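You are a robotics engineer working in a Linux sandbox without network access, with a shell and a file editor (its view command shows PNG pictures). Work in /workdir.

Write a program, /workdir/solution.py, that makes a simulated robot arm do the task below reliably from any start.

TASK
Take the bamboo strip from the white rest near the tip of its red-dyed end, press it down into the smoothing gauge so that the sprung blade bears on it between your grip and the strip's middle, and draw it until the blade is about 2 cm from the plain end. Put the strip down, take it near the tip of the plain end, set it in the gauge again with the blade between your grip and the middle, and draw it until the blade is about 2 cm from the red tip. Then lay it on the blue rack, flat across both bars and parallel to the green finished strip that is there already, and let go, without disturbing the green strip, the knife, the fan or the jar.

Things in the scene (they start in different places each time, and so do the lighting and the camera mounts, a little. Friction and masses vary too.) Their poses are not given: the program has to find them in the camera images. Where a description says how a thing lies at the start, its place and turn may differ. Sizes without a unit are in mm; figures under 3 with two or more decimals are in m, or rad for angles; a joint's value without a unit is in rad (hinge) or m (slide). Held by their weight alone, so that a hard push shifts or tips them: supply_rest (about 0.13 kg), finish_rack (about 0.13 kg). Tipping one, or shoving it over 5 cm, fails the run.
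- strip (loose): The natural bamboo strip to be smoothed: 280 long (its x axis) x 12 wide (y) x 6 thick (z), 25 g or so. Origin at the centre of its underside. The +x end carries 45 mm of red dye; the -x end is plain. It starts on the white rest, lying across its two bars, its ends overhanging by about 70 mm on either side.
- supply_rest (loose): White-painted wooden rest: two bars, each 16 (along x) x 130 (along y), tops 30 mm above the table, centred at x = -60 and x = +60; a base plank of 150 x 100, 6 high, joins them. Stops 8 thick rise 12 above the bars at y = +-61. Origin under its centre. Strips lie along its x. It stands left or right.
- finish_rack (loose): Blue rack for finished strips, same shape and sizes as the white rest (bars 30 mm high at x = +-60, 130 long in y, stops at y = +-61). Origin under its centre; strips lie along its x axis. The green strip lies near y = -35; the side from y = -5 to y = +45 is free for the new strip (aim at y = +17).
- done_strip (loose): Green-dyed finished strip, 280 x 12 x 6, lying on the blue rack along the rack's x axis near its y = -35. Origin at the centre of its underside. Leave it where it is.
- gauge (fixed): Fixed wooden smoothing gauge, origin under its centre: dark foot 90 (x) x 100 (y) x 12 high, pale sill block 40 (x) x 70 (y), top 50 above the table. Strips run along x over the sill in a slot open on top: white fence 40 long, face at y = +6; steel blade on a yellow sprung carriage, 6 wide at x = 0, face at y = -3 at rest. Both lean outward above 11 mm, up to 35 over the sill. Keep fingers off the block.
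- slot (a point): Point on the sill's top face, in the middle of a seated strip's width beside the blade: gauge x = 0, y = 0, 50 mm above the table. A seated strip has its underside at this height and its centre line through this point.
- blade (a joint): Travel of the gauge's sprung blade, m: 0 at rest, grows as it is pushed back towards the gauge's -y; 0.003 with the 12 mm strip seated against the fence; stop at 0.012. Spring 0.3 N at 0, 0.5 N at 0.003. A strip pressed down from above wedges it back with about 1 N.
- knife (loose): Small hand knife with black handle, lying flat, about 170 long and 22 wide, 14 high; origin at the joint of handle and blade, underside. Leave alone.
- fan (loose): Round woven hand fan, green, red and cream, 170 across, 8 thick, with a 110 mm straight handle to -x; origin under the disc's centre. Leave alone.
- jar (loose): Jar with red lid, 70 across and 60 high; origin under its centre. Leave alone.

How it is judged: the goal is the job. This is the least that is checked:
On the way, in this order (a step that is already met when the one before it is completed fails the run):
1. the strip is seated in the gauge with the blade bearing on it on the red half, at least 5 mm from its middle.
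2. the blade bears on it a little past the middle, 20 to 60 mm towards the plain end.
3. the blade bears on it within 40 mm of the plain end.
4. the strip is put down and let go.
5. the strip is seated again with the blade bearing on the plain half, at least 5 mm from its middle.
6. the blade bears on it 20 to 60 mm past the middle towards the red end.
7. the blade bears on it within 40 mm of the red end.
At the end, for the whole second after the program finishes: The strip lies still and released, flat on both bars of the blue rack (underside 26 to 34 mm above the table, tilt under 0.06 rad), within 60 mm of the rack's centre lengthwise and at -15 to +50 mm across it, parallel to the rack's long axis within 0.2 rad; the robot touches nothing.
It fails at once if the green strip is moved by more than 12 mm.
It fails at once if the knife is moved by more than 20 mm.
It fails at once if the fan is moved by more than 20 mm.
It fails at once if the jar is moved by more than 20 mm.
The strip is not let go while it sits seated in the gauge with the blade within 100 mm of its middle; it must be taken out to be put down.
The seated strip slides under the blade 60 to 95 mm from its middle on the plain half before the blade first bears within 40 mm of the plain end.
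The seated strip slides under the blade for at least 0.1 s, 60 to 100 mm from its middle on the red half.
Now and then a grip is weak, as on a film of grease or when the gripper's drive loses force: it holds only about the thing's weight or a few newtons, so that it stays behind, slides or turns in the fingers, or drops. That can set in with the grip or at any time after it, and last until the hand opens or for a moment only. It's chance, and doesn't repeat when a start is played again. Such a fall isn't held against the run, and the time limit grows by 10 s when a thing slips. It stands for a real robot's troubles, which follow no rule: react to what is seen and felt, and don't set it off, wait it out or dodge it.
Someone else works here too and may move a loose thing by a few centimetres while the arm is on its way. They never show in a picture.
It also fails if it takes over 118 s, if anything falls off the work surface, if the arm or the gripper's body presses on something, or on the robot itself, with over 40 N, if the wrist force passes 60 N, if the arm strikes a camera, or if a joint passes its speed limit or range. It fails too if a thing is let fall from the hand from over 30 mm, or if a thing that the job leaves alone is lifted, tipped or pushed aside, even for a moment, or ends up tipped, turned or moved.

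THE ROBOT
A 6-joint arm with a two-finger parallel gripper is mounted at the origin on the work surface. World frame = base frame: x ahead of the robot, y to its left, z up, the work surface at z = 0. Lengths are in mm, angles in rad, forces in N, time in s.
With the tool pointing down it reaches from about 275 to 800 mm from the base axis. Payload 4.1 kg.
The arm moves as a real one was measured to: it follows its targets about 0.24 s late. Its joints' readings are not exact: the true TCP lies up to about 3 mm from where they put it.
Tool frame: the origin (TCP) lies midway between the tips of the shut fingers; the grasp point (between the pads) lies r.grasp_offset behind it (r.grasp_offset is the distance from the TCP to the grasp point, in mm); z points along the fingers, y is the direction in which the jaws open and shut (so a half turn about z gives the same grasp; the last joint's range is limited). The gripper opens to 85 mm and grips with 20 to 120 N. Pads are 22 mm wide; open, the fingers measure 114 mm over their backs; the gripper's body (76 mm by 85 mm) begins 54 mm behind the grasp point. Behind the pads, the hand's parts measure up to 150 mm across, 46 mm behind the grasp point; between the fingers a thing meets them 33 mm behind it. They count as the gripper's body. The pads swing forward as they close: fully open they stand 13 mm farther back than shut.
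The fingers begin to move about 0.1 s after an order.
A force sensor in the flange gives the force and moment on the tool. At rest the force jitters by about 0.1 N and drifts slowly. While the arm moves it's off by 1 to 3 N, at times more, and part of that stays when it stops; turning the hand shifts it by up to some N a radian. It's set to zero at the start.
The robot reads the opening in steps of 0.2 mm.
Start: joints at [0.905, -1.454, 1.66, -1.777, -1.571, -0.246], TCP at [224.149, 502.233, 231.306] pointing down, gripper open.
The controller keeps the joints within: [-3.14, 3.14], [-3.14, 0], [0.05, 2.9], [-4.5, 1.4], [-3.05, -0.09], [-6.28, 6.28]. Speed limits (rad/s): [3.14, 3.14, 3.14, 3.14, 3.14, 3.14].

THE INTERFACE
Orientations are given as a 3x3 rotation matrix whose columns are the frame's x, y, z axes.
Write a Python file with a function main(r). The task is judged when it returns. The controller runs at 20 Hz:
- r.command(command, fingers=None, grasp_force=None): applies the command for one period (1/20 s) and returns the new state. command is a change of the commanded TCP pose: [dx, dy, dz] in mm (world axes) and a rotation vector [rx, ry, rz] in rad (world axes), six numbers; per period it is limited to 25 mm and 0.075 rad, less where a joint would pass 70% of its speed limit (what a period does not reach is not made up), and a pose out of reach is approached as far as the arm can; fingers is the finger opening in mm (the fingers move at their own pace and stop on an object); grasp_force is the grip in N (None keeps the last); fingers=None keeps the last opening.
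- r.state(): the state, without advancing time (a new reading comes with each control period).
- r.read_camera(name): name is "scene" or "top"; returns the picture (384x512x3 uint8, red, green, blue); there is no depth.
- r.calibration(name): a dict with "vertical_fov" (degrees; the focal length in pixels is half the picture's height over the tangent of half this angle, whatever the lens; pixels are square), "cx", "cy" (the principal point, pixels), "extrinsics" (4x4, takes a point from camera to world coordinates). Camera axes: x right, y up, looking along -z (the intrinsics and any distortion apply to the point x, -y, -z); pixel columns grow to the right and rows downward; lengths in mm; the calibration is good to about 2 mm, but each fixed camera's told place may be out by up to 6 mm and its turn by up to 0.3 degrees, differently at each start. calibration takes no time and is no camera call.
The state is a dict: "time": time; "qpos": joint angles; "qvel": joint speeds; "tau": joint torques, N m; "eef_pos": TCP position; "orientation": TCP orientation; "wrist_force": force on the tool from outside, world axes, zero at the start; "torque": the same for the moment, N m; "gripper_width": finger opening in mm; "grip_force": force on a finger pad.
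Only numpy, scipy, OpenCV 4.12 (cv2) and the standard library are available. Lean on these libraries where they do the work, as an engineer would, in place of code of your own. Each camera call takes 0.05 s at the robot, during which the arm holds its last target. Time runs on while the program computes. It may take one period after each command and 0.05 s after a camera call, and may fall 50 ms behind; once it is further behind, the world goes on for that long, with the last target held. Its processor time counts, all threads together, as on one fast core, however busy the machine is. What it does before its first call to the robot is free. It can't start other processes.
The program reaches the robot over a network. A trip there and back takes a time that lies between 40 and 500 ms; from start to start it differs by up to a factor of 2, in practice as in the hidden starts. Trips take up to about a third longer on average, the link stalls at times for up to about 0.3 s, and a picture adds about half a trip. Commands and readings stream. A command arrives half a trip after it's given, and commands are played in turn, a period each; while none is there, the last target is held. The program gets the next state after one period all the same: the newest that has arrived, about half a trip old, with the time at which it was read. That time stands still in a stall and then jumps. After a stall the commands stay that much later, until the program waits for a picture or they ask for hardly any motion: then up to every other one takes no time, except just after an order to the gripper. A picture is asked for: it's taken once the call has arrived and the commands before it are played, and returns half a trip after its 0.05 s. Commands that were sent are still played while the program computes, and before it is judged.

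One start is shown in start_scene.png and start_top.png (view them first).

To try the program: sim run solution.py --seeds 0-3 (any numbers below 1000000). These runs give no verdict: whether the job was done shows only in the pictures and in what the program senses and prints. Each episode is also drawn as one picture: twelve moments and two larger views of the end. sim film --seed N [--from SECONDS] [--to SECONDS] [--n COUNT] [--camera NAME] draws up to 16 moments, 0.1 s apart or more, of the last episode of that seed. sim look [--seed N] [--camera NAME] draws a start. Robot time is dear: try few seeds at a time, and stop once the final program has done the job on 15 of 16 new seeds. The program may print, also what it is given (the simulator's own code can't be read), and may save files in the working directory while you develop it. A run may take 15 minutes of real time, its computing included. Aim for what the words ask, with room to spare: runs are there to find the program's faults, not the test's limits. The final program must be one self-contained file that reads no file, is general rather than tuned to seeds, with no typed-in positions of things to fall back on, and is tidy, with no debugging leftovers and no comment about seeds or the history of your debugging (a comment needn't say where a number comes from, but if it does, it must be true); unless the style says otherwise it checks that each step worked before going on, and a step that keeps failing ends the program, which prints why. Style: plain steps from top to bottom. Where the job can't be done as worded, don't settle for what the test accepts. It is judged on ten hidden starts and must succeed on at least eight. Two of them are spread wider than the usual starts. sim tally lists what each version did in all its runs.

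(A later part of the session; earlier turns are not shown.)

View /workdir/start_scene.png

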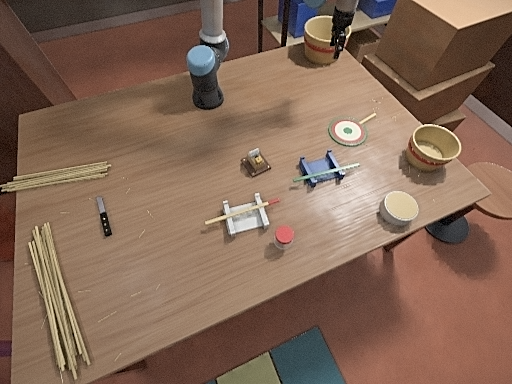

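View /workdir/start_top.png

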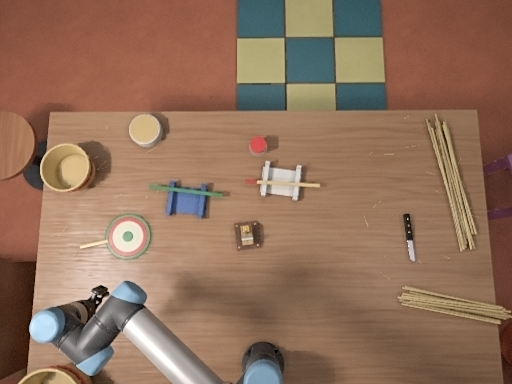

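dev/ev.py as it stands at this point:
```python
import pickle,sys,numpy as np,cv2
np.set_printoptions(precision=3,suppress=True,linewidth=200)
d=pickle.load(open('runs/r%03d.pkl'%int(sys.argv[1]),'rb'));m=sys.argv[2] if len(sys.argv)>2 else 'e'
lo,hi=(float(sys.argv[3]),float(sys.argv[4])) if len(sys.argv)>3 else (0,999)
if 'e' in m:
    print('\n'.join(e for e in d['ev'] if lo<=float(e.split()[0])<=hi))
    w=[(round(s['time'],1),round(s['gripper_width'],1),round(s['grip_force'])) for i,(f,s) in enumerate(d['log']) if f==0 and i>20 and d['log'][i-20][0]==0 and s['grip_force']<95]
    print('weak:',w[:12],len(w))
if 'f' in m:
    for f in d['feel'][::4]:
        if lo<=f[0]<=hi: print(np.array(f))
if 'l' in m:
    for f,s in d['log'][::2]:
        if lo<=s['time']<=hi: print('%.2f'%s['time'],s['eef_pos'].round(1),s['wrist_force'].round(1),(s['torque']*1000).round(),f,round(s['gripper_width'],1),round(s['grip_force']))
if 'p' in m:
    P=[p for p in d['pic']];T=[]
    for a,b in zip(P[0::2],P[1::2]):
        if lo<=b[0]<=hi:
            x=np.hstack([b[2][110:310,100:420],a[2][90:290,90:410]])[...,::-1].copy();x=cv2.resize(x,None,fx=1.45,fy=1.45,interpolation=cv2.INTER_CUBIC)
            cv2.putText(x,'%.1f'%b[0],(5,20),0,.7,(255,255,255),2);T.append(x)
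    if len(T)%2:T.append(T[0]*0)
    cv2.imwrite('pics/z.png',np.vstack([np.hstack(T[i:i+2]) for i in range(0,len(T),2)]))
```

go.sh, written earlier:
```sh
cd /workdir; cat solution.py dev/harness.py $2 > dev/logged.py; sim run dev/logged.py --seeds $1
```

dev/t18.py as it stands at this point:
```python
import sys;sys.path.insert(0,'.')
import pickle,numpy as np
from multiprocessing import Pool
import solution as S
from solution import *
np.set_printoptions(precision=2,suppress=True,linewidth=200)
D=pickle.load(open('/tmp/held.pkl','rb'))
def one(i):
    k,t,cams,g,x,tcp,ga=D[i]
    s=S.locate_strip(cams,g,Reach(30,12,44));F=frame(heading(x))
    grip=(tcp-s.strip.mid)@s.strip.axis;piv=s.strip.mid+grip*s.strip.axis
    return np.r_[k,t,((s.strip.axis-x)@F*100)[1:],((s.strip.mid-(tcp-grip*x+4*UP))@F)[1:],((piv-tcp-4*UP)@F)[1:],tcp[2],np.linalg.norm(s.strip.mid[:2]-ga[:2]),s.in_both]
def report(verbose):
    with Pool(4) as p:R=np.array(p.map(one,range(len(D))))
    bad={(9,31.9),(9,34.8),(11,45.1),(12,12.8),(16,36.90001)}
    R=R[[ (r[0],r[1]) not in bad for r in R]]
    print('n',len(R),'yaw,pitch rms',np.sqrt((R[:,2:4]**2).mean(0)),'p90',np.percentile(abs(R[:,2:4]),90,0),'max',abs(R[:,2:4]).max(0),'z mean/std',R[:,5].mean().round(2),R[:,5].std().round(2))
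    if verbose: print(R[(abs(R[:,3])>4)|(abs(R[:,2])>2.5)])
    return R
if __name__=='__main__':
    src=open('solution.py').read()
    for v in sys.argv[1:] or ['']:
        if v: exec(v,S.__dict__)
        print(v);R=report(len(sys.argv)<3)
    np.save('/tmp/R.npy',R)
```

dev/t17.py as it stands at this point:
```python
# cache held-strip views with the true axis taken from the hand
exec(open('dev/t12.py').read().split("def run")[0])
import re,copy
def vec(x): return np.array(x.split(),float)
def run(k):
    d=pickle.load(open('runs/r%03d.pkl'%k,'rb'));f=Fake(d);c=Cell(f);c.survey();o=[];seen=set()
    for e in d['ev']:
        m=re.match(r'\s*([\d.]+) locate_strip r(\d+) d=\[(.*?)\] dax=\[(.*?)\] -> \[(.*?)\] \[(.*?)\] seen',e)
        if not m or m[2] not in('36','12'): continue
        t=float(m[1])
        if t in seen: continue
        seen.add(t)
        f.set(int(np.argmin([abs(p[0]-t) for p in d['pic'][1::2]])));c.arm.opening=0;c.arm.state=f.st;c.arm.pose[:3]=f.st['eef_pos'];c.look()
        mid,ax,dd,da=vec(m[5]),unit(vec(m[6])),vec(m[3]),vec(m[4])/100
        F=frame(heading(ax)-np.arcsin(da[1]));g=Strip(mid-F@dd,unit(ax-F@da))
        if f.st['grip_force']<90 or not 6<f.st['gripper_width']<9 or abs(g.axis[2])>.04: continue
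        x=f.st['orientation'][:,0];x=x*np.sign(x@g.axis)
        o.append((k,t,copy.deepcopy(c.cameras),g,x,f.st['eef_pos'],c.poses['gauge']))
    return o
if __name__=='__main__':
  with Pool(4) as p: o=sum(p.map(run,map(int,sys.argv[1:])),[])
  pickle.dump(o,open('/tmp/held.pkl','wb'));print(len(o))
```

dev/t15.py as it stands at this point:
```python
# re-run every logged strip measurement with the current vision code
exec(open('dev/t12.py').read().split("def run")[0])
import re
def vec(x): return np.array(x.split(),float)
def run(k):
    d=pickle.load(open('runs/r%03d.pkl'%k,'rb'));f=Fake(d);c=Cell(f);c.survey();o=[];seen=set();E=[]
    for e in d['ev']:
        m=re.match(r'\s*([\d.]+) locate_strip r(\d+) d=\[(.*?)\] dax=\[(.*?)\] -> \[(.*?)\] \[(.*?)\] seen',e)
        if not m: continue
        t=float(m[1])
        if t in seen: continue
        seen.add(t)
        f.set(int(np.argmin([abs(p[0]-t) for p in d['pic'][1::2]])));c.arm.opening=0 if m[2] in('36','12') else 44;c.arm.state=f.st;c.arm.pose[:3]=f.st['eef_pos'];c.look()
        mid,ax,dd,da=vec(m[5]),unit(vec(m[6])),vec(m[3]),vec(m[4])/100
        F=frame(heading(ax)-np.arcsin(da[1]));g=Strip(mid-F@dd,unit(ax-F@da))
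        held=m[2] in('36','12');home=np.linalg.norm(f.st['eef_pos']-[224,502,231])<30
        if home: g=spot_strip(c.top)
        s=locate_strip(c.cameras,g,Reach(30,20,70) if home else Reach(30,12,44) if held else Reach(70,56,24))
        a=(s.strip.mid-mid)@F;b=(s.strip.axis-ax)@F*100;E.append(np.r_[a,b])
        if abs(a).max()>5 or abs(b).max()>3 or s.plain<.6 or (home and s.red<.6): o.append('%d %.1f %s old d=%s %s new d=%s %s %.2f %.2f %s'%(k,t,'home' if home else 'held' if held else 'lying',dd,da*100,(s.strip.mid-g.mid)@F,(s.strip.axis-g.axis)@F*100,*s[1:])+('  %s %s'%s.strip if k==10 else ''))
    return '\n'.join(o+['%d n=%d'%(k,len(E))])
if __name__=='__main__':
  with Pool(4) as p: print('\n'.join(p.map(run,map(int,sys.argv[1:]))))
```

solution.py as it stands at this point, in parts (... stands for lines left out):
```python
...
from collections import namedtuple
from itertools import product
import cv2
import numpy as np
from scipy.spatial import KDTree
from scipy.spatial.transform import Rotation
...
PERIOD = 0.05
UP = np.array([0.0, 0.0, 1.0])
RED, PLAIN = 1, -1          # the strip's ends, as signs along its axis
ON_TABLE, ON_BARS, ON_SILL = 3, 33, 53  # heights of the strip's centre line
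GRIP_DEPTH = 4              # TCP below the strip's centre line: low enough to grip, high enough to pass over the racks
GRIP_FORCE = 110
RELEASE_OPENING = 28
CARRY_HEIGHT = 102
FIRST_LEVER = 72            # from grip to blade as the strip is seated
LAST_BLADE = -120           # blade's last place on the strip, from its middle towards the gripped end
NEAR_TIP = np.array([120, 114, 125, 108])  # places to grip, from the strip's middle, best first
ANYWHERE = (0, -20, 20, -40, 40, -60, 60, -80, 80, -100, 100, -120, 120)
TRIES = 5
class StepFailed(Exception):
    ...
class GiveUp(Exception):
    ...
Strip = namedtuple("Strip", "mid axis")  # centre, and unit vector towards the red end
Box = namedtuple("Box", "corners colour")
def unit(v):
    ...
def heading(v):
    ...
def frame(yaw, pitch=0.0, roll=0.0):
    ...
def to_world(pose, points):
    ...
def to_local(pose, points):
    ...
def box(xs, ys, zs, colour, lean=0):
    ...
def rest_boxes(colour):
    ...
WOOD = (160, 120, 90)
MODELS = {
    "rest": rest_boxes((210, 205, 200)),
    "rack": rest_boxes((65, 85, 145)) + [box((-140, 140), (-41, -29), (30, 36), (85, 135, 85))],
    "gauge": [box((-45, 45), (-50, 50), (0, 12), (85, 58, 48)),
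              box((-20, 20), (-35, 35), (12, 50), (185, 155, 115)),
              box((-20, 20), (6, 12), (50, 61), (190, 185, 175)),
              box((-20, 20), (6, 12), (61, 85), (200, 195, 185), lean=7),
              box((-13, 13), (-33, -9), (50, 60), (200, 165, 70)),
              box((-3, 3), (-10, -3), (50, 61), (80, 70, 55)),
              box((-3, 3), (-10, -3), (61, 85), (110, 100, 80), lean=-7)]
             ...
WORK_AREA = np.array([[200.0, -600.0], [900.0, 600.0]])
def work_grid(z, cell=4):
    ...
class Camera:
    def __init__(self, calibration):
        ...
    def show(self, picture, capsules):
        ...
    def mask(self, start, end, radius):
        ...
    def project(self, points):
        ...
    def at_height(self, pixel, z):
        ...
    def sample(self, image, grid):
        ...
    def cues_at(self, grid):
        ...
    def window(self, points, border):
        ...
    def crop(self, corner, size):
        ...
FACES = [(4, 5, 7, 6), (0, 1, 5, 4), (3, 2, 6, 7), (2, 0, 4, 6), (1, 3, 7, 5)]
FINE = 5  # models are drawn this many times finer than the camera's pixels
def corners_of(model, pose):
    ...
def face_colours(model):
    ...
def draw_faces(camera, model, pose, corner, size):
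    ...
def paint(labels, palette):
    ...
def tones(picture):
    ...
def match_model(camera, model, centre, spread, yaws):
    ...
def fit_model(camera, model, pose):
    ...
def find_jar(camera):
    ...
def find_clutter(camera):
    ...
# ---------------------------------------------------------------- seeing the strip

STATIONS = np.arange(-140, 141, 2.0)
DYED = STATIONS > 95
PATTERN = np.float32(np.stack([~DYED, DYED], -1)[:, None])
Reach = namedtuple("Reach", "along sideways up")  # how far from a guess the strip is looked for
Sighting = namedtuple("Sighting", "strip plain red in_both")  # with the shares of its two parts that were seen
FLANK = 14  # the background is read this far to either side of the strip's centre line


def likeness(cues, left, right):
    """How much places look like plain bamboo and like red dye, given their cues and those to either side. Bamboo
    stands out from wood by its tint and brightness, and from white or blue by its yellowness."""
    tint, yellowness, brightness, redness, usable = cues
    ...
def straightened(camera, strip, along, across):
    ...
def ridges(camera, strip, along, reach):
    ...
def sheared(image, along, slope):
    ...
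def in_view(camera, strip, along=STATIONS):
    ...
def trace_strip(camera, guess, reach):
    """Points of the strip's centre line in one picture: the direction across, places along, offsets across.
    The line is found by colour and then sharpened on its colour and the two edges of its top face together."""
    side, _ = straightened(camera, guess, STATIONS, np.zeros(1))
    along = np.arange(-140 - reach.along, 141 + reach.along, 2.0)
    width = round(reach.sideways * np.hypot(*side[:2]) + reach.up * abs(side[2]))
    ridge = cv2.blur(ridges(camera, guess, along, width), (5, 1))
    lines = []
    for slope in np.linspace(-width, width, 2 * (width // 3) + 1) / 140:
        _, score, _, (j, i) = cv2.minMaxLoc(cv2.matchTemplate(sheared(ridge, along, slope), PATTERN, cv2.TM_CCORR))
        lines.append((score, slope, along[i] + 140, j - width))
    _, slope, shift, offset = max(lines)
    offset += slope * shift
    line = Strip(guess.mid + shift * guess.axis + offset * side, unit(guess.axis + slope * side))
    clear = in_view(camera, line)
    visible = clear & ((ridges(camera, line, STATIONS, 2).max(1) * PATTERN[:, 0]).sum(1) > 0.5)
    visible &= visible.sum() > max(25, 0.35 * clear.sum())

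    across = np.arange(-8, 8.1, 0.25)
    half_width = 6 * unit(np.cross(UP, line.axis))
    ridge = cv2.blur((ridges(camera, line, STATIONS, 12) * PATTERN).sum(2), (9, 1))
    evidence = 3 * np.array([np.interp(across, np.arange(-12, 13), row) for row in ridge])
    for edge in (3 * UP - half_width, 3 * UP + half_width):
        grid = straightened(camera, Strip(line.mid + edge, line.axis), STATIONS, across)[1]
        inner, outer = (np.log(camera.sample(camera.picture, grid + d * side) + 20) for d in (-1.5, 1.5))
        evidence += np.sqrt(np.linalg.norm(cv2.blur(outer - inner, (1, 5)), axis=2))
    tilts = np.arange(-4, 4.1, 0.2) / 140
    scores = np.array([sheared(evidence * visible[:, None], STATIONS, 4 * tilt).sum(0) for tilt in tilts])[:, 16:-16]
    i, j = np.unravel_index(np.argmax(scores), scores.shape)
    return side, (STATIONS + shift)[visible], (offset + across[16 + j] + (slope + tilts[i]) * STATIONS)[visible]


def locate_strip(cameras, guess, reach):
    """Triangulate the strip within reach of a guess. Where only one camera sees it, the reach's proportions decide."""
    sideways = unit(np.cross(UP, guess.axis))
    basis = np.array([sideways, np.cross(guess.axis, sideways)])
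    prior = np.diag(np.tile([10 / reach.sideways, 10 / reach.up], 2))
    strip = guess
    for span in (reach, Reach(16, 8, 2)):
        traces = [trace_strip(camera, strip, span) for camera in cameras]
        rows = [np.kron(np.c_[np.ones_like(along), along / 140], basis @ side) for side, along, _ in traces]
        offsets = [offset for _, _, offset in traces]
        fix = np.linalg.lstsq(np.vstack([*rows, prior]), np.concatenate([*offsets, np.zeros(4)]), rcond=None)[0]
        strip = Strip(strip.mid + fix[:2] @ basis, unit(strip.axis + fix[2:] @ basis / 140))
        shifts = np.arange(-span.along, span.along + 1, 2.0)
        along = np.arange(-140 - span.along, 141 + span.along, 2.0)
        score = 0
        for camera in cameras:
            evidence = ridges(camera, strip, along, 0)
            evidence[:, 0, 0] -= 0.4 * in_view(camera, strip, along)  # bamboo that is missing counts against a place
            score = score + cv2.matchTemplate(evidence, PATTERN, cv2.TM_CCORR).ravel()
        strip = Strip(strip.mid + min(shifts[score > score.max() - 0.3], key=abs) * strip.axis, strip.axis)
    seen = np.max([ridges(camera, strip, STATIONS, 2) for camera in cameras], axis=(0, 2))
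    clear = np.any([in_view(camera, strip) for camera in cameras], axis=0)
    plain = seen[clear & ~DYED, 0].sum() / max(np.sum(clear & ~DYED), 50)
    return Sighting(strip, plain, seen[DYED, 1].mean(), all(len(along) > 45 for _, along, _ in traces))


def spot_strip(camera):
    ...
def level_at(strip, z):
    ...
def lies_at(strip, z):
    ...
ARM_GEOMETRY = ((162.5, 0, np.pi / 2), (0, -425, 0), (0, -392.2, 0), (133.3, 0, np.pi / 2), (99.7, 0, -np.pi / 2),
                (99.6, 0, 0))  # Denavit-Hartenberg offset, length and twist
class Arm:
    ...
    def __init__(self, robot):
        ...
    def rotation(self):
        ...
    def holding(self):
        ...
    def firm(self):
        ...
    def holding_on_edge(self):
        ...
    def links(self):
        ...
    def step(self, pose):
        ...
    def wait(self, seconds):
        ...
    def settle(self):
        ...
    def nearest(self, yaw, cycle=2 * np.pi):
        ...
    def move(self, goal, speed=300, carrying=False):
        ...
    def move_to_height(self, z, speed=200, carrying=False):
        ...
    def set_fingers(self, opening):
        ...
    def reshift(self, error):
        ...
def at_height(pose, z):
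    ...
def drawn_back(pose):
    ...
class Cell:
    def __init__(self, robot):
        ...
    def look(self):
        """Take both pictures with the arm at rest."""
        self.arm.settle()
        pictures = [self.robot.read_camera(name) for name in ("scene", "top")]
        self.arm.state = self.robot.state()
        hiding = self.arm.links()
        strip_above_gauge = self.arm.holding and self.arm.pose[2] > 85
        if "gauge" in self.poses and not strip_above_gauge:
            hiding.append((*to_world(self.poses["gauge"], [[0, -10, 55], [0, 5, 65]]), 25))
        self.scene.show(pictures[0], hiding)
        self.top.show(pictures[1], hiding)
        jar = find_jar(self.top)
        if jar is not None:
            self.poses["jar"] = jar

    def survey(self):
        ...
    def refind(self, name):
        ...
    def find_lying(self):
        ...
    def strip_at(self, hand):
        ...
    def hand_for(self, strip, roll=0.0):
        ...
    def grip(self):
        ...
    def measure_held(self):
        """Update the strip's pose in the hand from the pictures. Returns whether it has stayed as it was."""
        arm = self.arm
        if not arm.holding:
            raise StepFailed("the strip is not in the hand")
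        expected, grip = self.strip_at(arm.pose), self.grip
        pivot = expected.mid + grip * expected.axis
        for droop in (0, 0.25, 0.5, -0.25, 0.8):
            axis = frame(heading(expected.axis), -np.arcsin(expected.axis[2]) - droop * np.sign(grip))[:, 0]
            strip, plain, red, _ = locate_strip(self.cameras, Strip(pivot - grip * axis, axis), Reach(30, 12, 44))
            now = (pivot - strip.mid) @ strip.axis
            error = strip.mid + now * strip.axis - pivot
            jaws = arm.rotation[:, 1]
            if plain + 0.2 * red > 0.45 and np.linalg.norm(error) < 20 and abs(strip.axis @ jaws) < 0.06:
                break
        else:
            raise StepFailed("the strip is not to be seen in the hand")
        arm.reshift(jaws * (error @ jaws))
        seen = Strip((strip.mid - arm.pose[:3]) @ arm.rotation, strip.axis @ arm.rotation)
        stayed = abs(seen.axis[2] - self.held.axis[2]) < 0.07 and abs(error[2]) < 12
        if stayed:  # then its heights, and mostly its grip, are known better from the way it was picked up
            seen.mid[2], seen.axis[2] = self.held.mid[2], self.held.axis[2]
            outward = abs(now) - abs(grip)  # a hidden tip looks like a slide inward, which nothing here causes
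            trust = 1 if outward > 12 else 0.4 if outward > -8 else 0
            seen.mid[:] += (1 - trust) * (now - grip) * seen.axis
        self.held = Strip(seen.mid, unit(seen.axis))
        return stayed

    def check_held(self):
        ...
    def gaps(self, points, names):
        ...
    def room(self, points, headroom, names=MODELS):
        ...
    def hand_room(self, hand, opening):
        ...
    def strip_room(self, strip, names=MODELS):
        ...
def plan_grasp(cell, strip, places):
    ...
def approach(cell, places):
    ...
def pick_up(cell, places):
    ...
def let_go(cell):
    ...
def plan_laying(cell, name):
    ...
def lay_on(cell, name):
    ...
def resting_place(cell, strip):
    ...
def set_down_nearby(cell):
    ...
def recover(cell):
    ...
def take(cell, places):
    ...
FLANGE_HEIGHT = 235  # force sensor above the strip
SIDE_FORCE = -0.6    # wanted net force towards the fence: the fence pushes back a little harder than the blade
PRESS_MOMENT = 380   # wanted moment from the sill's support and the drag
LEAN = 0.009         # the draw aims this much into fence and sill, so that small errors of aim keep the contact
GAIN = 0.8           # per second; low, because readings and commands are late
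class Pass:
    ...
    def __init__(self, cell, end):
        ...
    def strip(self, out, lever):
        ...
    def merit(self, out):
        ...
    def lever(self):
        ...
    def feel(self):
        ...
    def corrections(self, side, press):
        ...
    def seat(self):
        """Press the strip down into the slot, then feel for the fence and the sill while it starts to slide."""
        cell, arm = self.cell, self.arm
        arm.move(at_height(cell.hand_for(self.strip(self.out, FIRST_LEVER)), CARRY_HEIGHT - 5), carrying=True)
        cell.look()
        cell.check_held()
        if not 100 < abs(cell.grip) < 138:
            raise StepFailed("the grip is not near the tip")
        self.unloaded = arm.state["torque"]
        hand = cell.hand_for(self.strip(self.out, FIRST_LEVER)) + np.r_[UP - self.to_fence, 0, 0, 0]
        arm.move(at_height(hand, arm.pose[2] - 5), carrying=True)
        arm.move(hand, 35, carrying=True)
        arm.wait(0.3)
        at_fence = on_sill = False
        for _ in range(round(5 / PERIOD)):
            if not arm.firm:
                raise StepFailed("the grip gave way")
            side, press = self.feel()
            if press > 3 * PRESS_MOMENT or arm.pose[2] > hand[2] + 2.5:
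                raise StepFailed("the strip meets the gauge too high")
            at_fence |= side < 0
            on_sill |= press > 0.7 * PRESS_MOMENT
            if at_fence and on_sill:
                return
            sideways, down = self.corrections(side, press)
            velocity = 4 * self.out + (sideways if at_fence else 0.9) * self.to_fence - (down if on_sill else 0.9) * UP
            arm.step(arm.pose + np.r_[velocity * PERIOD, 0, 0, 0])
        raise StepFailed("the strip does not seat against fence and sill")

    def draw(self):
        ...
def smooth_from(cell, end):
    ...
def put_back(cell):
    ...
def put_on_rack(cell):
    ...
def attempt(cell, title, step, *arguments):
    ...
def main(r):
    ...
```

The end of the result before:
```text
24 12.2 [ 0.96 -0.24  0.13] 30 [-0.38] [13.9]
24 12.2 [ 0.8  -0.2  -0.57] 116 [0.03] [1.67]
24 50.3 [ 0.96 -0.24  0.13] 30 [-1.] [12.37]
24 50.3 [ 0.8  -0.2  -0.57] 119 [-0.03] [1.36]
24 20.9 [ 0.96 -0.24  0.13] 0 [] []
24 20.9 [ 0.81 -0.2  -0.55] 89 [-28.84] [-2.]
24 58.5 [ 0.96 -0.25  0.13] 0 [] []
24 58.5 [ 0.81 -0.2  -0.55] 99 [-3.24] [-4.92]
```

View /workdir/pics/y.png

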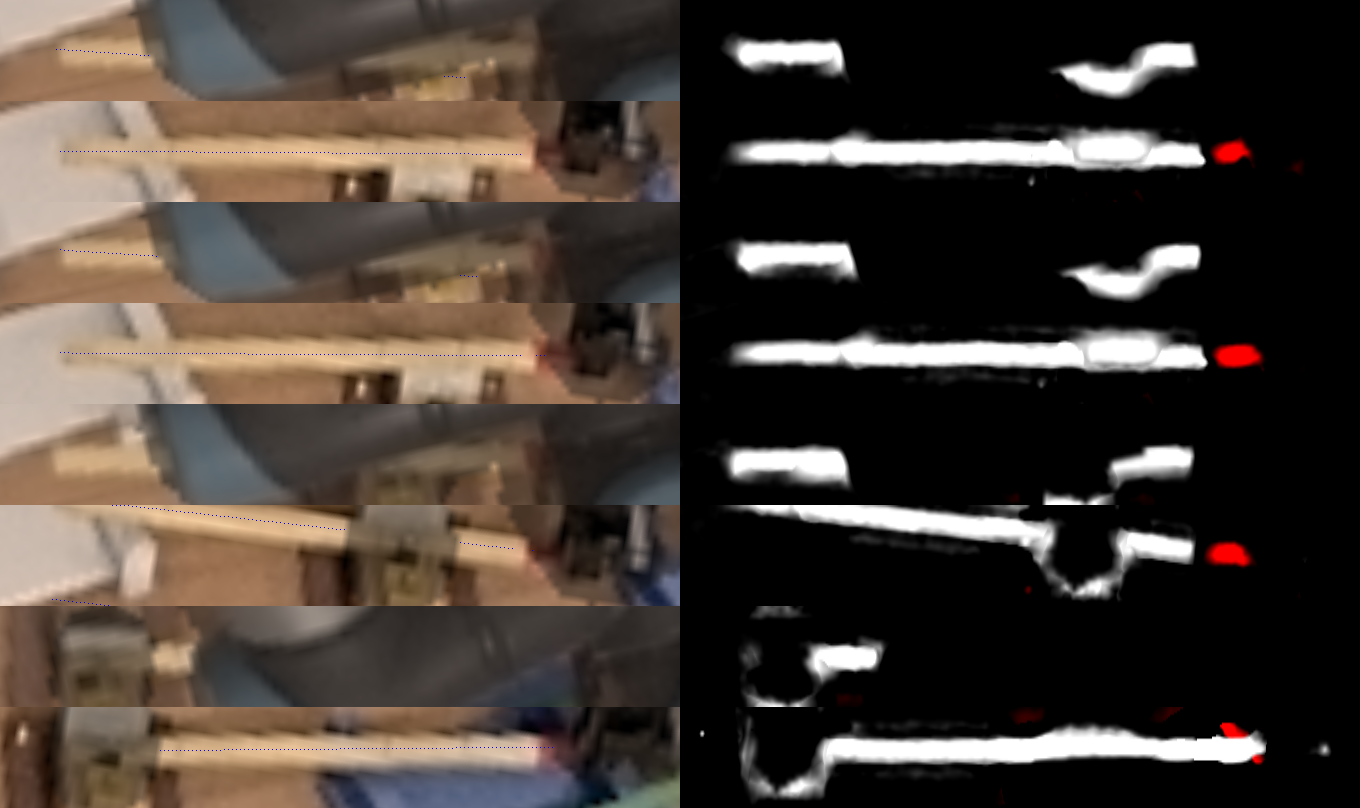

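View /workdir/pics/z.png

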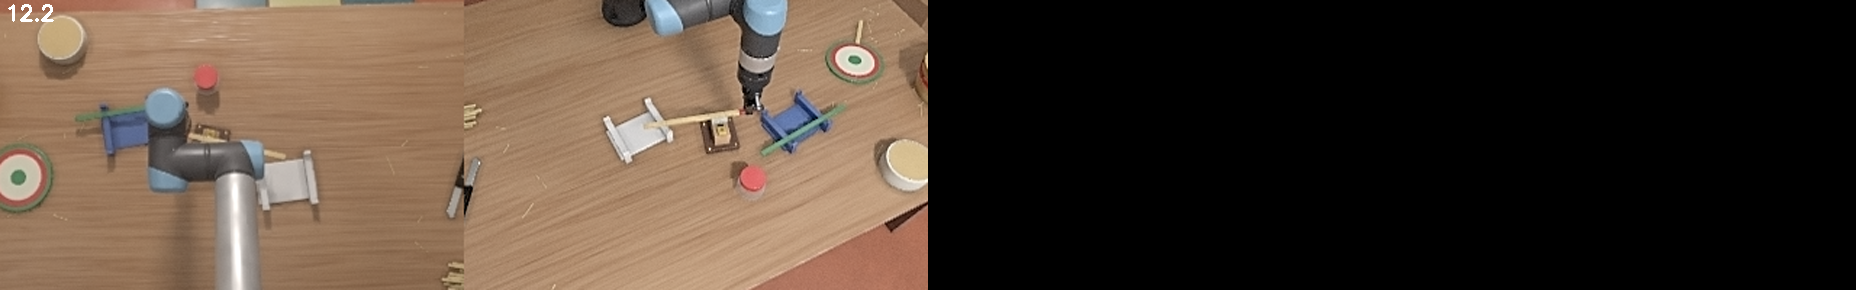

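```bash
cd /workdir && cp solution.py dev/sol_v14.py && python3 - <<'E'
s=open('solution.py').read()
def rep(a,b):
    global s
    assert s.count(a)==1,(a,s.count(a))
    s=s.replace(a,b)
rep('''        strip_above_gauge = self.arm.holding and self.arm.pose[2] > 85
        if "gauge" in self.poses and not strip_above_gauge:
''','''        if "gauge" in self.poses:  # it hides a seated strip, and its colours are much like the strip's
''')
rep('''def locate_strip(cameras, guess, reach):
    """Triangulate the strip within reach of a guess. Where only one camera sees it, the reach's proportions decide."""
''','''def locate_strip(cameras, guess, reach, gripped=False):
    """Triangulate the strip within reach of a guess. Where only one camera sees it, the reach's proportions decide.
    A gripped strip is kept near the guess's heading, because the pads align it."""
''')
rep('''    prior = np.diag(np.tile([10 / reach.sideways, 10 / reach.up], 2))
''','''    prior = np.diag([10 / reach.sideways, 10 / reach.up, YW if gripped else 10 / reach.sideways, 10 / reach.up])
''')
rep('''            strip, plain, red, _ = locate_strip(self.cameras, Strip(pivot - grip * axis, axis), Reach(30, 12, 44))
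''','''            guess = Strip(pivot - grip * axis, axis)
            strip, plain, red, _ = locate_strip(self.cameras, guess, Reach(30, 12, 44), gripped=True)
''')
rep("max(25, 0.35","max(MINV, 0.35");rep("FLANK = 14","YW=8;MINV=25\nFLANK = 14")
open('solution.py','w').write(s)
E
sed -i 's/Reach(30,12,44));F=/Reach(30,12,44),True);F=/; s/(16,36.90001)/(20,13.0),(20,62.2),(24,20.9),(23,38.0),(19,52.3),(20,34.3)/' dev/t18.py
OMP_NUM_THREADS=1 python3 dev/t17.py $(seq 1 24); OMP_NUM_THREADS=1 python3 dev/t18.py 'YW=.83' 'YW=8' 'MINV=15' 'YW=16' ;  OMP_NUM_THREADS=1 python3 dev/t18.py 'YW=8;MINV=15'
```

```text
191
YW=.83
n 186 yaw,pitch rms [0.97 2.45] p90 [1.57 2.38] max [ 3.13 16.66] z mean/std 1.64 3.56
YW=8
n 186 yaw,pitch rms [0.83 2.33] p90 [1.46 2.08] max [ 3.28 16.92] z mean/std 1.57 3.61
MINV=15
n 186 yaw,pitch rms [0.83 2.33] p90 [1.46 2.08] max [ 3.28 16.92] z mean/std 1.59 3.63
YW=16
n 186 yaw,pitch rms [0.85 2.3 ] p90 [1.51 1.97] max [ 3.28 16.86] z mean/std 1.57 3.65
YW=8;MINV=15
n 186 yaw,pitch rms [0.83 2.33] p90 [1.46 2.08] max [ 3.28 16.92] z mean/std 1.59 3.63
[[ 20.    15.2    1.35   9.57   7.71 -12.44   9.28  -1.31 101.99  51.63   1.  ]
 [ 20.    17.5   -0.18  11.23   6.62 -11.93   6.42   1.13 101.02 163.48   1.  ]
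 [ 23.    40.1   -0.74 -16.92  -0.89 -18.88  -0.01   1.07 101.99 243.04   1.  ]
 [ 23.    41.8   -0.9  -16.4   -0.9  -18.69   0.14   0.35 101.43 212.16   1.  ]
 [ 24.    58.5   -3.28   1.89  -4.29   6.71  -7.81   8.74  49.66 145.81   0.  ]]
```

```bash
cd /workdir && cat > dev/t19.py <<'E'
import sys;sys.path.insert(0,'.')
import pickle,numpy as np,copy
from multiprocessing import Pool
import solution as S
from solution import *
np.set_printoptions(precision=2,suppress=True,linewidth=200)
D=[d for d in pickle.load(open('/tmp/held.pkl','rb')) if 90<d[5][2]<99 and np.linalg.norm(d[3].mid[:2]-d[6][:2])<70]
def one(i):
    k,t,cams,g,x,tcp,ga=D[i];F=frame(heading(x));grip=(tcp-g.mid)@x;o=[]
    g=Strip(g.mid+grip*g.axis-grip*x,x)
    for tip in(None,60,40,0):
        c=copy.deepcopy(cams)
        if tip is not None:
            e=-np.sign(grip);c[0].mask(g.mid+e*(140-tip-30)*x,g.mid-e*140*x,30);c[0].cues[4]=c[0].cues[4]*cv2.dilate(c[0].clear,np.ones((7,7)))
        s=S.locate_strip(c,g,Reach(30,12,44),True).strip
        b=s.mid+np.sign(grip)*48*s.axis
        o+=[((b-tcp)@F)[1],((s.axis-x)@F)[1]*100,((s.axis-x)@F)[2]*100]
    return np.r_[k,t,o]
for v in sys.argv[1:]:
    exec(v,S.__dict__)
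    with Pool(4) as p:R=np.array(p.map(one,range(len(D))))
    print(v,len(R),'yaw/pitch rms',np.sqrt((R[:,3:5]**2).mean(0)),'max',abs(R[:,3:5]).max(0))
    for j in(5,8,11):d=R[:,j]-R[:,2];print('  lateral change mean %.2f rms %.2f max %.2f pitchmax %.1f'%(d.mean(),np.sqrt((d**2).mean()),abs(d).max(),abs(R[:,j+2]).max()))
    print(R[R[:,0]==24])
E
OMP_NUM_THREADS=1 python3 dev/t19.py 'YW=.83' 'YW=4' 'YW=8' 'MINV=15' 'YW=16'; python3 dev/ev.py 24 e | grep seat;  for k in $(seq 13 23); do python3 dev/ev.py $k e | grep 'seat \[' | sed 's/.*lever/lever/'; done
```

```text
YW=.83 46 yaw/pitch rms [0.94 1.09] max [2.84 4.17]
  lateral change mean -0.16 rms 1.54 max 5.29 pitchmax 3.6
  lateral change mean 0.54 rms 1.40 max 3.14 pitchmax 2.3
  lateral change mean 0.54 rms 1.40 max 3.14 pitchmax 2.3
[[24.   12.2  -1.46 -0.16 -1.51 -1.46 -0.16 -1.51 -1.46 -0.16 -1.51 -1.46 -0.16 -1.51]
 [24.   50.3  -1.32 -0.23 -2.15 -3.54 -1.98  0.38 -1.32 -0.23 -2.15 -1.32 -0.23 -2.15]]
YW=4 46 yaw/pitch rms [0.59 0.99] max [1.84 3.19]
  lateral change mean 0.15 rms 1.12 max 2.86 pitchmax 2.5
  lateral change mean 0.59 rms 1.59 max 3.79 pitchmax 2.6
  lateral change mean 0.59 rms 1.59 max 3.79 pitchmax 2.6
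[[24.   12.2  -1.38 -0.01 -1.73 -1.38 -0.01 -1.73 -1.38 -0.01 -1.73 -1.38 -0.01 -1.73]
 [24.   50.3  -1.22 -0.01 -2.47 -0.72 -0.2  -2.15 -1.22 -0.01 -2.47 -1.22 -0.01 -2.47]]
YW=8 46 yaw/pitch rms [0.26 0.99] max [0.78 2.48]
  lateral change mean 0.14 rms 1.06 max 3.36 pitchmax 2.6
  lateral change mean 0.57 rms 1.79 max 4.01 pitchmax 2.6
  lateral change mean 0.57 rms 1.79 max 4.01 pitchmax 2.6
[[24.   12.2  -1.38 -0.   -1.73 -1.38 -0.   -1.73 -1.38 -0.   -1.73 -1.38 -0.   -1.73]
 [24.   50.3  -1.21 -0.   -2.48 -0.48 -0.05 -2.36 -1.21 -0.   -2.48 -1.21 -0.   -2.48]]
MINV=15 46 yaw/pitch rms [0.26 0.97] max [0.78 2.18]
  lateral change mean -0.04 rms 0.76 max 2.24 pitchmax 2.6
  lateral change mean -0.10 rms 0.82 max 1.93 pitchmax 2.6
  lateral change mean 0.58 rms 1.80 max 4.01 pitchmax 2.6
[[24.   12.2  -2.38 -0.05 -1.6  -2.18 -0.03 -1.66 -2.2  -0.02 -1.68 -1.38 -0.   -1.73]
 [24.   50.3  -0.75 -0.13 -2.18 -0.51 -0.07 -2.33 -0.53 -0.02 -2.44 -1.21 -0.   -2.48]]
YW=16 46 yaw/pitch rms [0.07 1.03] max [0.22 2.31]
  lateral change mean -0.04 rms 0.59 max 1.66 pitchmax 2.6
  lateral change mean -0.12 rms 0.72 max 2.51 pitchmax 2.6
  lateral change mean 0.58 rms 1.93 max 4.10 pitchmax 2.6
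[[24.   12.2  -2.32 -0.01 -1.66 -2.14 -0.01 -1.69 -2.17 -0.01 -1.71 -1.38 -0.   -1.74]
 [24.   50.3  -0.61 -0.03 -2.31 -0.43 -0.02 -2.4  -0.63 -0.01 -2.46 -1.21 -0.   -2.49]]
 20.0 seat RAISED the strip does not seat against fence and sill
 20.0 >>   failed: the strip does not seat against fence and sill
 53.6 seat [593.94 133.29  49.64   1.36   0.     0.  ] lever 73.6 off [-54.66  -1.6    0.64]
lever 82.2 off [-39.44   1.3   -1.22]
lever 78.0 off [42.05 -0.17 -0.35]
lever 80.4 off [-40.41   0.28  -0.89]
lever 80.0 off [40.   0.6 -0.8]
lever 80.2 off [-39.88   0.29  -0.85]
lever 80.6 off [39.53 -0.65 -0.94]
lever 87.4 off [-33.46   2.46  -1.33]
lever 83.0 off [37.95  1.48 -1.48]
lever 81.8 off [-37.5    1.21  -1.1 ]
lever 80.4 off [38.8  -0.21 -0.89]
lever 81.0 off [-41.43  -0.31  -1.03]
lever 80.2 off [39.03  0.73 -0.85]
lever 84.8 off [-36.03   1.88  -1.33]
lever 84.0 off [36.11  0.64 -1.7 ]
lever 80.8 off [-40.01   0.98  -0.98]
lever 79.4 off [40.62  0.58 -0.67]
lever 81.6 off [-38.42   0.42  -1.16]
lever 79.0 off [41.   -0.02 -0.58]
lever 82.8 off [-38.01   0.55  -1.43]
lever 81.6 off [38.41  1.16 -0.5 ]
lever 81.4 off [-39.49  -0.37  -1.12]
lever 81.8 off [38.22  0.59 -1.21]
```

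```bash
cd /workdir && python3 - <<'E'
s=open('solution.py').read()
def rep(a,b):
    global s
    assert s.count(a)==1,(a,s.count(a))
    s=s.replace(a,b)
rep("max(MINV, 0.35","max(15, 0.35");rep("YW=8;MINV=25\n","");rep("YW if gripped","12 if gripped")
rep('''            jaws = arm.rotation[:, 1]
            if plain + 0.2 * red > 0.45 and np.linalg.norm(error) < 20 and abs(strip.axis @ jaws) < 0.06:
''','''            if plain + 0.2 * red > 0.45 and np.linalg.norm(error) < 20:
''')
rep('''        arm.reshift(jaws *''','''        jaws = arm.rotation[:, 1]
        arm.reshift(jaws *''')
open('solution.py','w').write(s)
E
python3 dev/ev.py 24 l 12.2 15.2; echo; python3 dev/ev.py 24 l 50.3 53.3; sed -i 's/Reach(70,56,24))$/Reach(70,56,24),held and not home)/' dev/t15.py; OMP_NUM_THREADS=1 python3 dev/t15.py $(seq 1 24) | cut -c1-150 | grep -v ' n='
```

```text
12.67 [592.1 138.2  97. ] [-0.3 -0.4 -0. ] [37. -7.  1.] 0 7.7 108
12.76 [592.1 138.2  97. ] [-0.4  0.3 -0. ] [42. -9. -4.] 0 7.7 108
12.87 [592.1 138.2  97. ] [-0.2  0.5 -0.1] [ 37. -13.  -3.] 0 7.7 108
12.97 [592.2 138.2  96.6] [0.1 0.1 0.6] [ 46.   9. -13.] 0 7.7 108
12.97 [592.2 138.2  96.6] [0.1 0.1 0.6] [ 46.   9. -13.] 0 7.7 108
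13.16 [592.6 138.1  93.9] [ 0.2  0.3 -0.1] [ 38. -11.  -4.] 0 7.7 108
13.27 [592.7 138.1  92.8] [-0.2 -0.1 -0.4] [ 31. -18.  -1.] 0 7.7 108
13.32 [592.8 138.   92.5] [-0.4  0.2 -0.6] [ 19. -27.  -2.] 0 7.7 108
13.46 [592.8 138.   91.6] [-0.4  0.3  0.1] [ 30. -21.  12.] 0 7.7 108
13.56 [592.9 138.   90.6] [-0.2 -0.  -0.5] [ 31. -16.   6.] 0 7.7 108
13.67 [592.9 138.   88.9] [-0.7  0.2 -0.3] [ 32. -19.   7.] 0 7.7 108
13.76 [592.9 138.   87.1] [-0.3 -0.4 -0.3] [ 37. -19.  22.] 0 7.7 108
13.87 [592.9 138.   84.6] [-0.8 -0.1  0.3] [47. -1. 20.] 0 7.7 108
13.93 [592.9 138.   83.1] [-0.3  0.1  2.1] [-74.  45.  -1.] 0 7.7 108
14.02 [593.1 138.   80.8] [-0.4  0.1  5.4] [-303.  107.   -3.] 0 7.7 109
14.15 [593.5 137.9  77.2] [-0.2 -0.1 12.3] [-793.  235.  -29.] 0 7.7 109
14.15 [593.5 137.9  77.2] [-0.2 -0.1 12.3] [-793.  235.  -29.] 0 7.7 109
14.33 [594.1 137.8  72. ] [ 1.7  1.7 15.7] [-446. -323.  194.] 0 7.7 110
14.44 [593.7 138.   67.9] [1.9 2.2 8.5] [  50. -483.  397.] 0 7.7 110
14.57 [592.9 138.   62.8] [-0.7  0.9  0.4] [ 60. 120. -41.] 0 7.7 108
14.67 [592.8 138.   59.7] [-0.9 -0.1  0.9] [ 80. 138. -15.] 0 7.7 108
14.77 [592.8 138.   57. ] [-1.2  0.8  0.2] [ 66. 139. -52.] 0 7.7 108
14.87 [592.9 138.   54.8] [-1.2 -0.1  2.4] [-69. 168. -26.] 0 7.7 109
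14.95 [592.8 138.   53.2] [-0.9 -0.3 -0.2] [ 70. 150. -32.] 0 7.7 108
15.07 [592.8 138.   51.5] [-1.  -0.3 -0.2] [ 69. 129. -18.] 0 7.7 108
15.16 [592.8 138.1  50.7] [-0.7 -0.3 -0. ] [ 79. 141. -22.] 0 7.7 108

50.80 [592.1 138.5  97. ] [-0.1  0.  -0.3] [ 38. -11. -12.] 0 7.7 108
50.92 [592.1 138.5  97. ] [ 0.1  0.6 -0.1] [ 32. -13. -17.] 0 7.7 108
51.02 [592.1 138.5  97. ] [ 0.6  0.  -0.2] [ 31. -18. -12.] 0 7.7 108
51.12 [591.7 138.6  96.6] [ 0.  -0.6 -0.3] [ 25. -38.   3.] 0 7.7 108
51.22 [590.3 139.   95.5] [ 0.1 -0.4 -0.3] [ 34. -28.   9.] 0 7.7 108
51.31 [588.7 139.3  94.2] [ 0.2  0.2 -0. ] [ 41.  -1. -14.] 0 7.7 108
51.40 [587.5 139.7  93.1] [-0.6  0.1  0.3] [42.  4.  3.] 0 7.7 108
51.48 [586.8 139.8  92.3] [ 0.3 -0.3 -0.2] [ 23. -24.   9.] 0 7.7 108
51.61 [586.3 139.9  90.9] [ 0.3 -0.2 -0.5] [ 29. -21.   6.] 0 7.7 108
51.71 [586.2 140.   89.4] [ 0.1 -0.4  0.1] [39. -3.  8.] 0 7.7 108
51.82 [586.1 140.   87.3] [-0.4  0.1  0.1] [44. -7.  7.] 0 7.7 108
51.91 [586.1 140.   85.3] [ 0.  -0.5  1. ] [64. 15. 23.] 0 7.7 108
52.01 [586.  140.   82.6] [-0.1 -0.1  0.3] [54. -1. 10.] 0 7.7 108
52.11 [586.  140.   79.7] [-1.1  0.2 -0.1] [ 34. -12.  19.] 0 7.7 108
52.22 [586.  140.   76.3] [-0.6  0.2 -0.2] [ 33. -13.  13.] 0 7.7 108
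52.31 [586.  140.   73.3] [ 0.4 -0.3 -0. ] [ 45.   0. -16.] 0 7.7 108
52.41 [586.  140.   69.9] [ 0.  -0.3 -0.4] [42.  1. 10.] 0 7.7 108
52.52 [586.1 140.   66.4] [ 0.  -0.   2.4] [-65.  39. -13.] 0 7.7 108
52.62 [586.3 140.   63.6] [3.4 0.2 2.7] [-236. -704.  101.] 0 7.7 108
52.72 [586.7 139.8  60.8] [ 4.5 -0.6  5.8] [ -424. -1178.   235.] 0 7.7 109
52.79 [586.9 139.8  59.1] [ 3.2 -0.5 10.2] [-607. -770.  165.] 0 7.7 109
52.91 [587.  139.8  56.2] [ 8.9 -1.3 -0.5] [ -362. -2265.   425.] 0 7.7 109
53.00 [587.  139.8  54.2] [ 8.2 -1.   2. ] [ -442. -2075.   390.] 0 7.7 109
53.12 [587.  139.7  52.4] [ 7.7 -1.5  2. ] [ -468. -2089.   406.] 0 7.7 109
53.22 [587.  139.7  51.5] [ 6.9 -2.2  2.5] [ -485. -2061.   427.] 0 7.7 109
2 22.7 held old d=[ 6.96 -1.84  5.  ] [ 0.    0.52 -0.22] new d=[-0.08 -2.38  6.83] [ 0.01  0.12 -0.82] 0.97 0.09 False
2 53.8 held old d=[-1.   -0.84 -0.51] [-0.04  0.57 -2.86] new d=[-2.   -0.6   1.25] [-0.    0.08  0.79] 0.96 1.00 True
3 24.3 held old d=[ 7.97 -1.54  3.65] [-0.01  1.57 -1.53] new d=[-0.02 -1.18  3.5 ] [ 0.    0.08 -0.88] 0.99 0.19 True
5 51.7 held old d=[4.99 0.35 2.88] [-0.12  0.12 -4.92] new d=[0.   0.79 6.77] [-0.   -0.   -0.24] 0.97 0.87 True
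6 24.2 held old d=[ 8.95 -1.39  3.52] [-0.01  1.96 -2.03] new d=[-0.04 -1.17  3.95] [ 0.01  0.15 -1.15] 0.99 0.14 True
7 12.7 held old d=[-3.    0.89 -0.03] [-0.    0.04  0.47] new d=[2.   0.44 0.7 ] [0.   0.02 0.73] 0.98 0.23 True
7 24.8 held old d=[17.93  0.07  3.15] [ 0.02  0.01 -2.56] new d=[-0.11 -0.49  4.48] [ 0.03 -0.   -2.79] 0.99 0.26 True
7 49.1 held old d=[3.   0.31 0.38] [-0.09 -1.09 -4.16] new d=[-0.    0.02  0.09] [-0.  0.  0.] 0.98 0.96 True
8 11.9 held old d=[-7.    1.72 -0.55] [-0.02 -0.01  1.79] new d=[-0.    1.41  0.26] [-0.01 -0.05  1.17] 0.99 0.18 True
8 21.6 held old d=[ 6.93 -1.71  5.2 ] [-0.02  0.01  1.15] new d=[-0.11 -1.95  5.74] [ 0.  0. -0.] 0.99 0.13 True
9 31.9 held old d=[28.55 -1.19 -8.44] [0.04 2.64 7.22] new d=[ 1.73 -2.91 -6.27] [-0.09  0.46 10.15] 1.00 0.00 True
10 8.8 held old d=[-8.    0.1   5.97] [-0. -0. -0.] new d=[-0.    4.18 -0.6 ] [-0.   -0.03 -0.43] 0.94 0.24 False  [529.74 276.01  57.4 ] [ 0.  1. -0.
10 21.5 held old d=[22.98 -0.2   0.75] [-0.01  0.19 -3.22] new d=[-0.04  0.27  2.92] [-0.02  0.    1.  ] 0.84 0.07 False  [466.2  214.14  53.49] [0.24
10 40.4 lying old d=[ 30.38  11.36 -11.46] [-14.07  25.39 -29.5 ] new d=[-0.53  1.77  8.22] [ 0.16 -0.28  0.99] 0.89 0.93 True  [452.1  146.22  55.77]
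10 42.9 lying old d=[-29.85  -1.72  18.4 ] [  6.5  -19.69  21.49] new d=[-30.01  -1.9   19.37] [  6.51 -28.05  30.01] 0.89 0.96 True  [452.53 148.58  
10 47.2 held old d=[23.24  3.69 -8.13] [ -7.56  20.52 -14.77] new d=[ 1.26 -0.25 -2.97] [ 1.88 -0.03  8.33] 0.50 0.95 False  [453.11 149.96  76.52] [ 
10 50.9 lying old d=[ 38.03  14.53 -21.32] [ -8.54  20.17 -17.01] new d=[ 7.98  4.14 -1.41] [0.15 3.32 0.53] 0.79 0.95 False  [450.02 157.36  53.08] [
10 52.7 lying old d=[-23.65  -3.44  14.6 ] [  4.15 -12.6   12.65] new d=[-37.77  -3.72  22.34] [  4.87 -25.67  25.65] 0.92 0.95 True  [450.11 151.1   
10 57.3 held old d=[ 31.93  18.47 -29.17] [-10.92  25.48 -16.95] new d=[-9.75  2.84  1.85] [ 2.77 -0.1  11.15] 0.70 0.96 False  [446.89 156.06  74.62]
10 61.0 lying old d=[16.97  3.49 -8.2 ] [ -6.51  12.62 -13.96] new d=[-11.27   3.06   3.8 ] [ 2.51 -6.88 11.21] 0.87 0.94 False  [445.59 154.05  51.57
10 63.9 home old d=[ 3.   -1.76 -0.25] [-0.17 -5.77 -0.81] new d=[-1.24 -0.27 29.52] [  3.36  -0.93 -17.61] 0.91 0.94 True  [446.96 151.72  54.52] [ 0
11 11.9 held old d=[-8.    1.18 -0.67] [-0.02 -0.41  2.05] new d=[0.   0.7  0.33] [-0.01 -0.02  1.57] 0.96 0.35 True
11 53.3 lying old d=[ 9.    6.9  -7.23] [-0.03  1.33 -1.84] new d=[ 7.99  7.59 -4.58] [-0.02  0.4   2.21] 0.90 0.92 True
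12 12.8 held old d=[ 2.99  3.07 -2.89] [-0.18 -2.92  5.24] new d=[ 1.99  4.14 -4.26] [-0.01 -0.21  1.77] 0.99 0.19 True
12 13.9 held old d=[  7.6   -2.87 -43.83] [-5.88  1.83 33.75] new d=[  7.54  -4.07 -38.07] [-7.37  0.31 37.6 ] 0.98 0.18 True
13 42.4 held old d=[ 0.   -1.45  1.04] [-0.04  2.33 -1.63] new d=[-0.  -0.4 -1.1] [-0.04  0.22  3.23] 0.97 1.00 True
14 33.2 held old d=[3.99 2.2  0.95] [-0.28 -1.18 -7.35] new d=[ 2.    1.14 -0.72] [-0.02 -0.2  -2.16] 0.98 0.99 True
15 13.3 held old d=[46. -0.  0.] [0. 0. 0.] new d=[46.  0.  0.] [0. 0. 0.] 0.01 0.00 False
15 14.6 held old d=[46. -0.  0.] [0. 0. 0.] new d=[46.  0.  0.] [0. 0. 0.] 0.00 0.00 False
15 20.8 lying old d=[55.84  0.    4.19] [0. 0. 0.] new d=[55.86 -0.    3.92] [0. 0. 0.] 0.00 0.00 False
15 34.0 held old d=[ 0.   -1.49 -4.33] [-0.03 -0.52 -2.26] new d=[-0.   -1.12  0.46] [-0.01 -0.02  0.86] 0.97 0.38 False
15 43.3 held old d=[-0.06  0.33  3.87] [-0.1   0.27  3.23] new d=[-0.08  0.38  4.5 ] [ 0. -0. -0.] 0.96 0.06 False
15 56.8 held old d=[0.   0.3  2.99] [-0.08 -0.67 -3.96] new d=[ 0.   -0.36  3.02] [-0.   -0.28 -0.64] 0.97 0.96 True
16 36.9 held old d=[-0.   -0.28 -5.79] [-0.44 -1.02  9.32] new d=[-0.   -1.05 -0.91] [-0.04 -0.03  3.11] 0.95 0.98 True
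16 46.8 held old d=[ 0.   -1.14 -6.43] [-0.53 -0.87 10.24] new d=[-0.   -1.87 -1.83] [-0.06 -0.06  3.65] 0.95 0.98 True
16 74.6 held old d=[-0.   -1.78 -0.42] [-0.05  0.77 -3.18] new d=[-2.   -1.74 -0.41] [-0.   -0.23 -0.1 ] 0.95 0.98 True
20 15.2 held old d=[-0.    4.19  3.65] [-0.08 -3.24 -2.28] new d=[-0.01  5.    2.68] [-0.17 -1.07 -5.94] 0.94 0.17 True
24 12.2 held old d=[-3.99 -7.2   8.62] [-0.33 -5.2   6.26] new d=[-2.   -1.   -0.74] [-0.02 -0.03 -1.62] 0.99 0.38 False
24 50.3 held old d=[-1.99 -7.11  8.48] [-0.44 -5.35  7.72] new d=[-2.   -0.44 -1.15] [-0.01 -0.01 -1.45] 1.00 0.50 False
```

```bash
cd /workdir && sed -i 's/np.r_\[UP - self.to_fence, 0, 0, 0\]/np.r_[UP - 0.6 * self.to_fence, 0, 0, 0]/' solution.py && grep -n "0.6 \* self.to_fence" solution.py && sh dev/go.sh 209,206 | grep -v drawn; for k in 25 26; do python3 dev/ev.py $k e | grep -E 'seat|r12' | cut -c1-170; done
```

```text
926:        hand = cell.hand_for(self.strip(self.out, FIRST_LEVER)) + np.r_[UP - 0.6 * self.to_fence, 0, 0, 0]
seed 209: ran (64.03 s, 2.6 s of it while the program computed)
  peaks (forces smoothed over 0.04 s; joint_speed as a share of its limit): {'wrist_N': 4.73, 'joint_speed': 0.54}
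  printed:
      0.8 s: find the strip
      0.8 s: smooth it, held by the red end
      failed: the grip gave way
      9.2 s: smooth it, held by the red end
      blade 20 mm from the tip; fence felt over 100% of the draw, sill 100%
     29.9 s: put it down
     36.8 s: smooth it, held by the plain end
      blade 21 mm from the tip; fence felt over 100% of the draw, sill 100%
     54.7 s: lay it on the rack
      on the rack at x = -0, y = 18, skew -0.00
     62.4 s: done
    log 26
seed 206: ran (61.91 s, 2.7 s of it while the program computed)
  peaks (forces smoothed over 0.04 s; joint_speed as a share of its limit): {'wrist_N': 4.36, 'joint_speed': 0.44}
  printed:
      1.1 s: find the strip
      1.1 s: smooth it, held by the red end
      blade 20 mm from the tip; fence felt over 100% of the draw, sill 100%
     23.4 s: put it down
     30.4 s: smooth it, held by the plain end
      blade 22 mm from the tip; fence felt over 100% of the draw, sill 100%
     51.0 s: lay it on the rack
      on the rack at x = 0, y = 19, skew -0.00
     60.0 s: done
    log 25
2 run
 10.3 locate_strip r12 d=[-0.    1.99  1.58] dax=[-0.    0.03 -0.17] -> [ 646.2  -158.71   59.58] [-0.14  0.99 -0.  ] seen 1.00 0.00 True
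 13.5 locate_strip r12 d=[-0.   -0.92  3.1 ] dax=[-0.    0.   -0.01] -> [541.97 -47.07 104.1 ] [ 0.09  1.   -0.  ] seen 0.98 0.01 True
 18.2 seat [550.33  75.46  48.02   1.48   0.     0.  ] lever 80.8 off [-33.2    1.26  -0.98]
 23.4 locate_strip r12 d=[-0.03  0.36  3.12] dax=[ 0. -0. -0.] -> [552.9  114.52  53.95] [0.09 1.   0.01] seen 0.95 0.00 False
 27.2 locate_strip r12 d=[-0.   -0.62  2.67] dax=[-0.    0.01  0.53] -> [ 624.11 -144.78  108.67] [-0.09  1.    0.01] seen 1.00 0.02 True
 37.8 locate_strip r12 d=[0.   0.04 2.69] dax=[-0.  -0.1 -0.6] -> [ 662.94 -146.91   60.69] [-0.09  1.   -0.01] seen 0.98 0.97 True
 41.1 locate_strip r12 d=[ 0.   -1.79  4.31] dax=[-0.01 -0.04 -1.04] -> [550.55  42.53 105.31] [ 0.09  1.   -0.01] seen 0.98 0.96 True
 45.7 seat [538.41 -85.51  48.06   1.49   0.     0.  ] lever 80.6 off [39.44 -0.67 -0.94]
 51.0 locate_strip r12 d=[4.07 0.23 5.11] dax=[ 0.01 -0.13  0.71] -> [ 534.03 -120.55   55.54] [ 0.08  1.   -0.01] seen 0.99 0.46 True
 55.2 locate_strip r12 d=[-2.    1.26  2.04] dax=[-0.   -0.26  0.58] -> [578.86 206.51 108.04] [-0.17  0.99  0.01] seen 1.00 0.99 True
 16.5 locate_strip r12 d=[0.   3.02 0.93] dax=[-0.   -0.   -0.47] -> [ 451.36 -136.69   58.93] [-0.14  0.99 -0.  ] seen 0.97 0.34 True
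 19.5 locate_strip r12 d=[-2.   -1.06 -0.68] dax=[-0.01 -0.01 -1.7 ] -> [563.41  13.52 100.32] [ 0.24  0.97 -0.02] seen 0.99 0.31 False
 25.0 seat [592.9  144.48  49.22   1.33   0.     0.  ] lever 84.2 off [-36.62   2.15   0.22]
 29.9 locate_strip r12 d=[20.   -0.    0.25] dax=[ 0.  0. -0.] -> [605.88 198.71  51.95] [0.25 0.97 0.01] seen 1.00 0.01 False
 33.7 locate_strip r12 d=[-0.    0.27  0.45] dax=[-0.    0.17  0.4 ] -> [ 439.75 -126.82  106.45] [-0.11  0.99  0.  ] seen 0.99 0.28 True
 43.1 locate_strip r12 d=[0.   0.04 1.28] dax=[-0.02 -0.02 -1.94] -> [ 480.34 -125.38   59.28] [-0.12  0.99 -0.02] seen 0.96 0.98 True
 46.3 locate_strip r12 d=[ 2.   -3.18  0.5 ] dax=[-0.01 -0.23 -1.4 ] -> [589.77 110.04 101.5 ] [ 0.25  0.97 -0.01] seen 1.00 0.97 True
 49.8 seat [556.72 -11.81  49.05   1.33   0.     0.  ] lever 76.2 off [44.64 -0.73  0.05]
 54.7 locate_strip r12 d=[2.06 1.25 4.45] dax=[ 0.01 -0.16  0.97] -> [544.57 -51.76  55.81] [ 0.24  0.97 -0.  ] seen 0.96 0.49 True
 58.2 locate_strip r12 d=[ 0.    0.68 -3.23] dax=[-0.   -0.26  0.82] -> [572.24 249.53 102.77] [-0.14  0.99  0.01] seen 0.93 1.00 True
```

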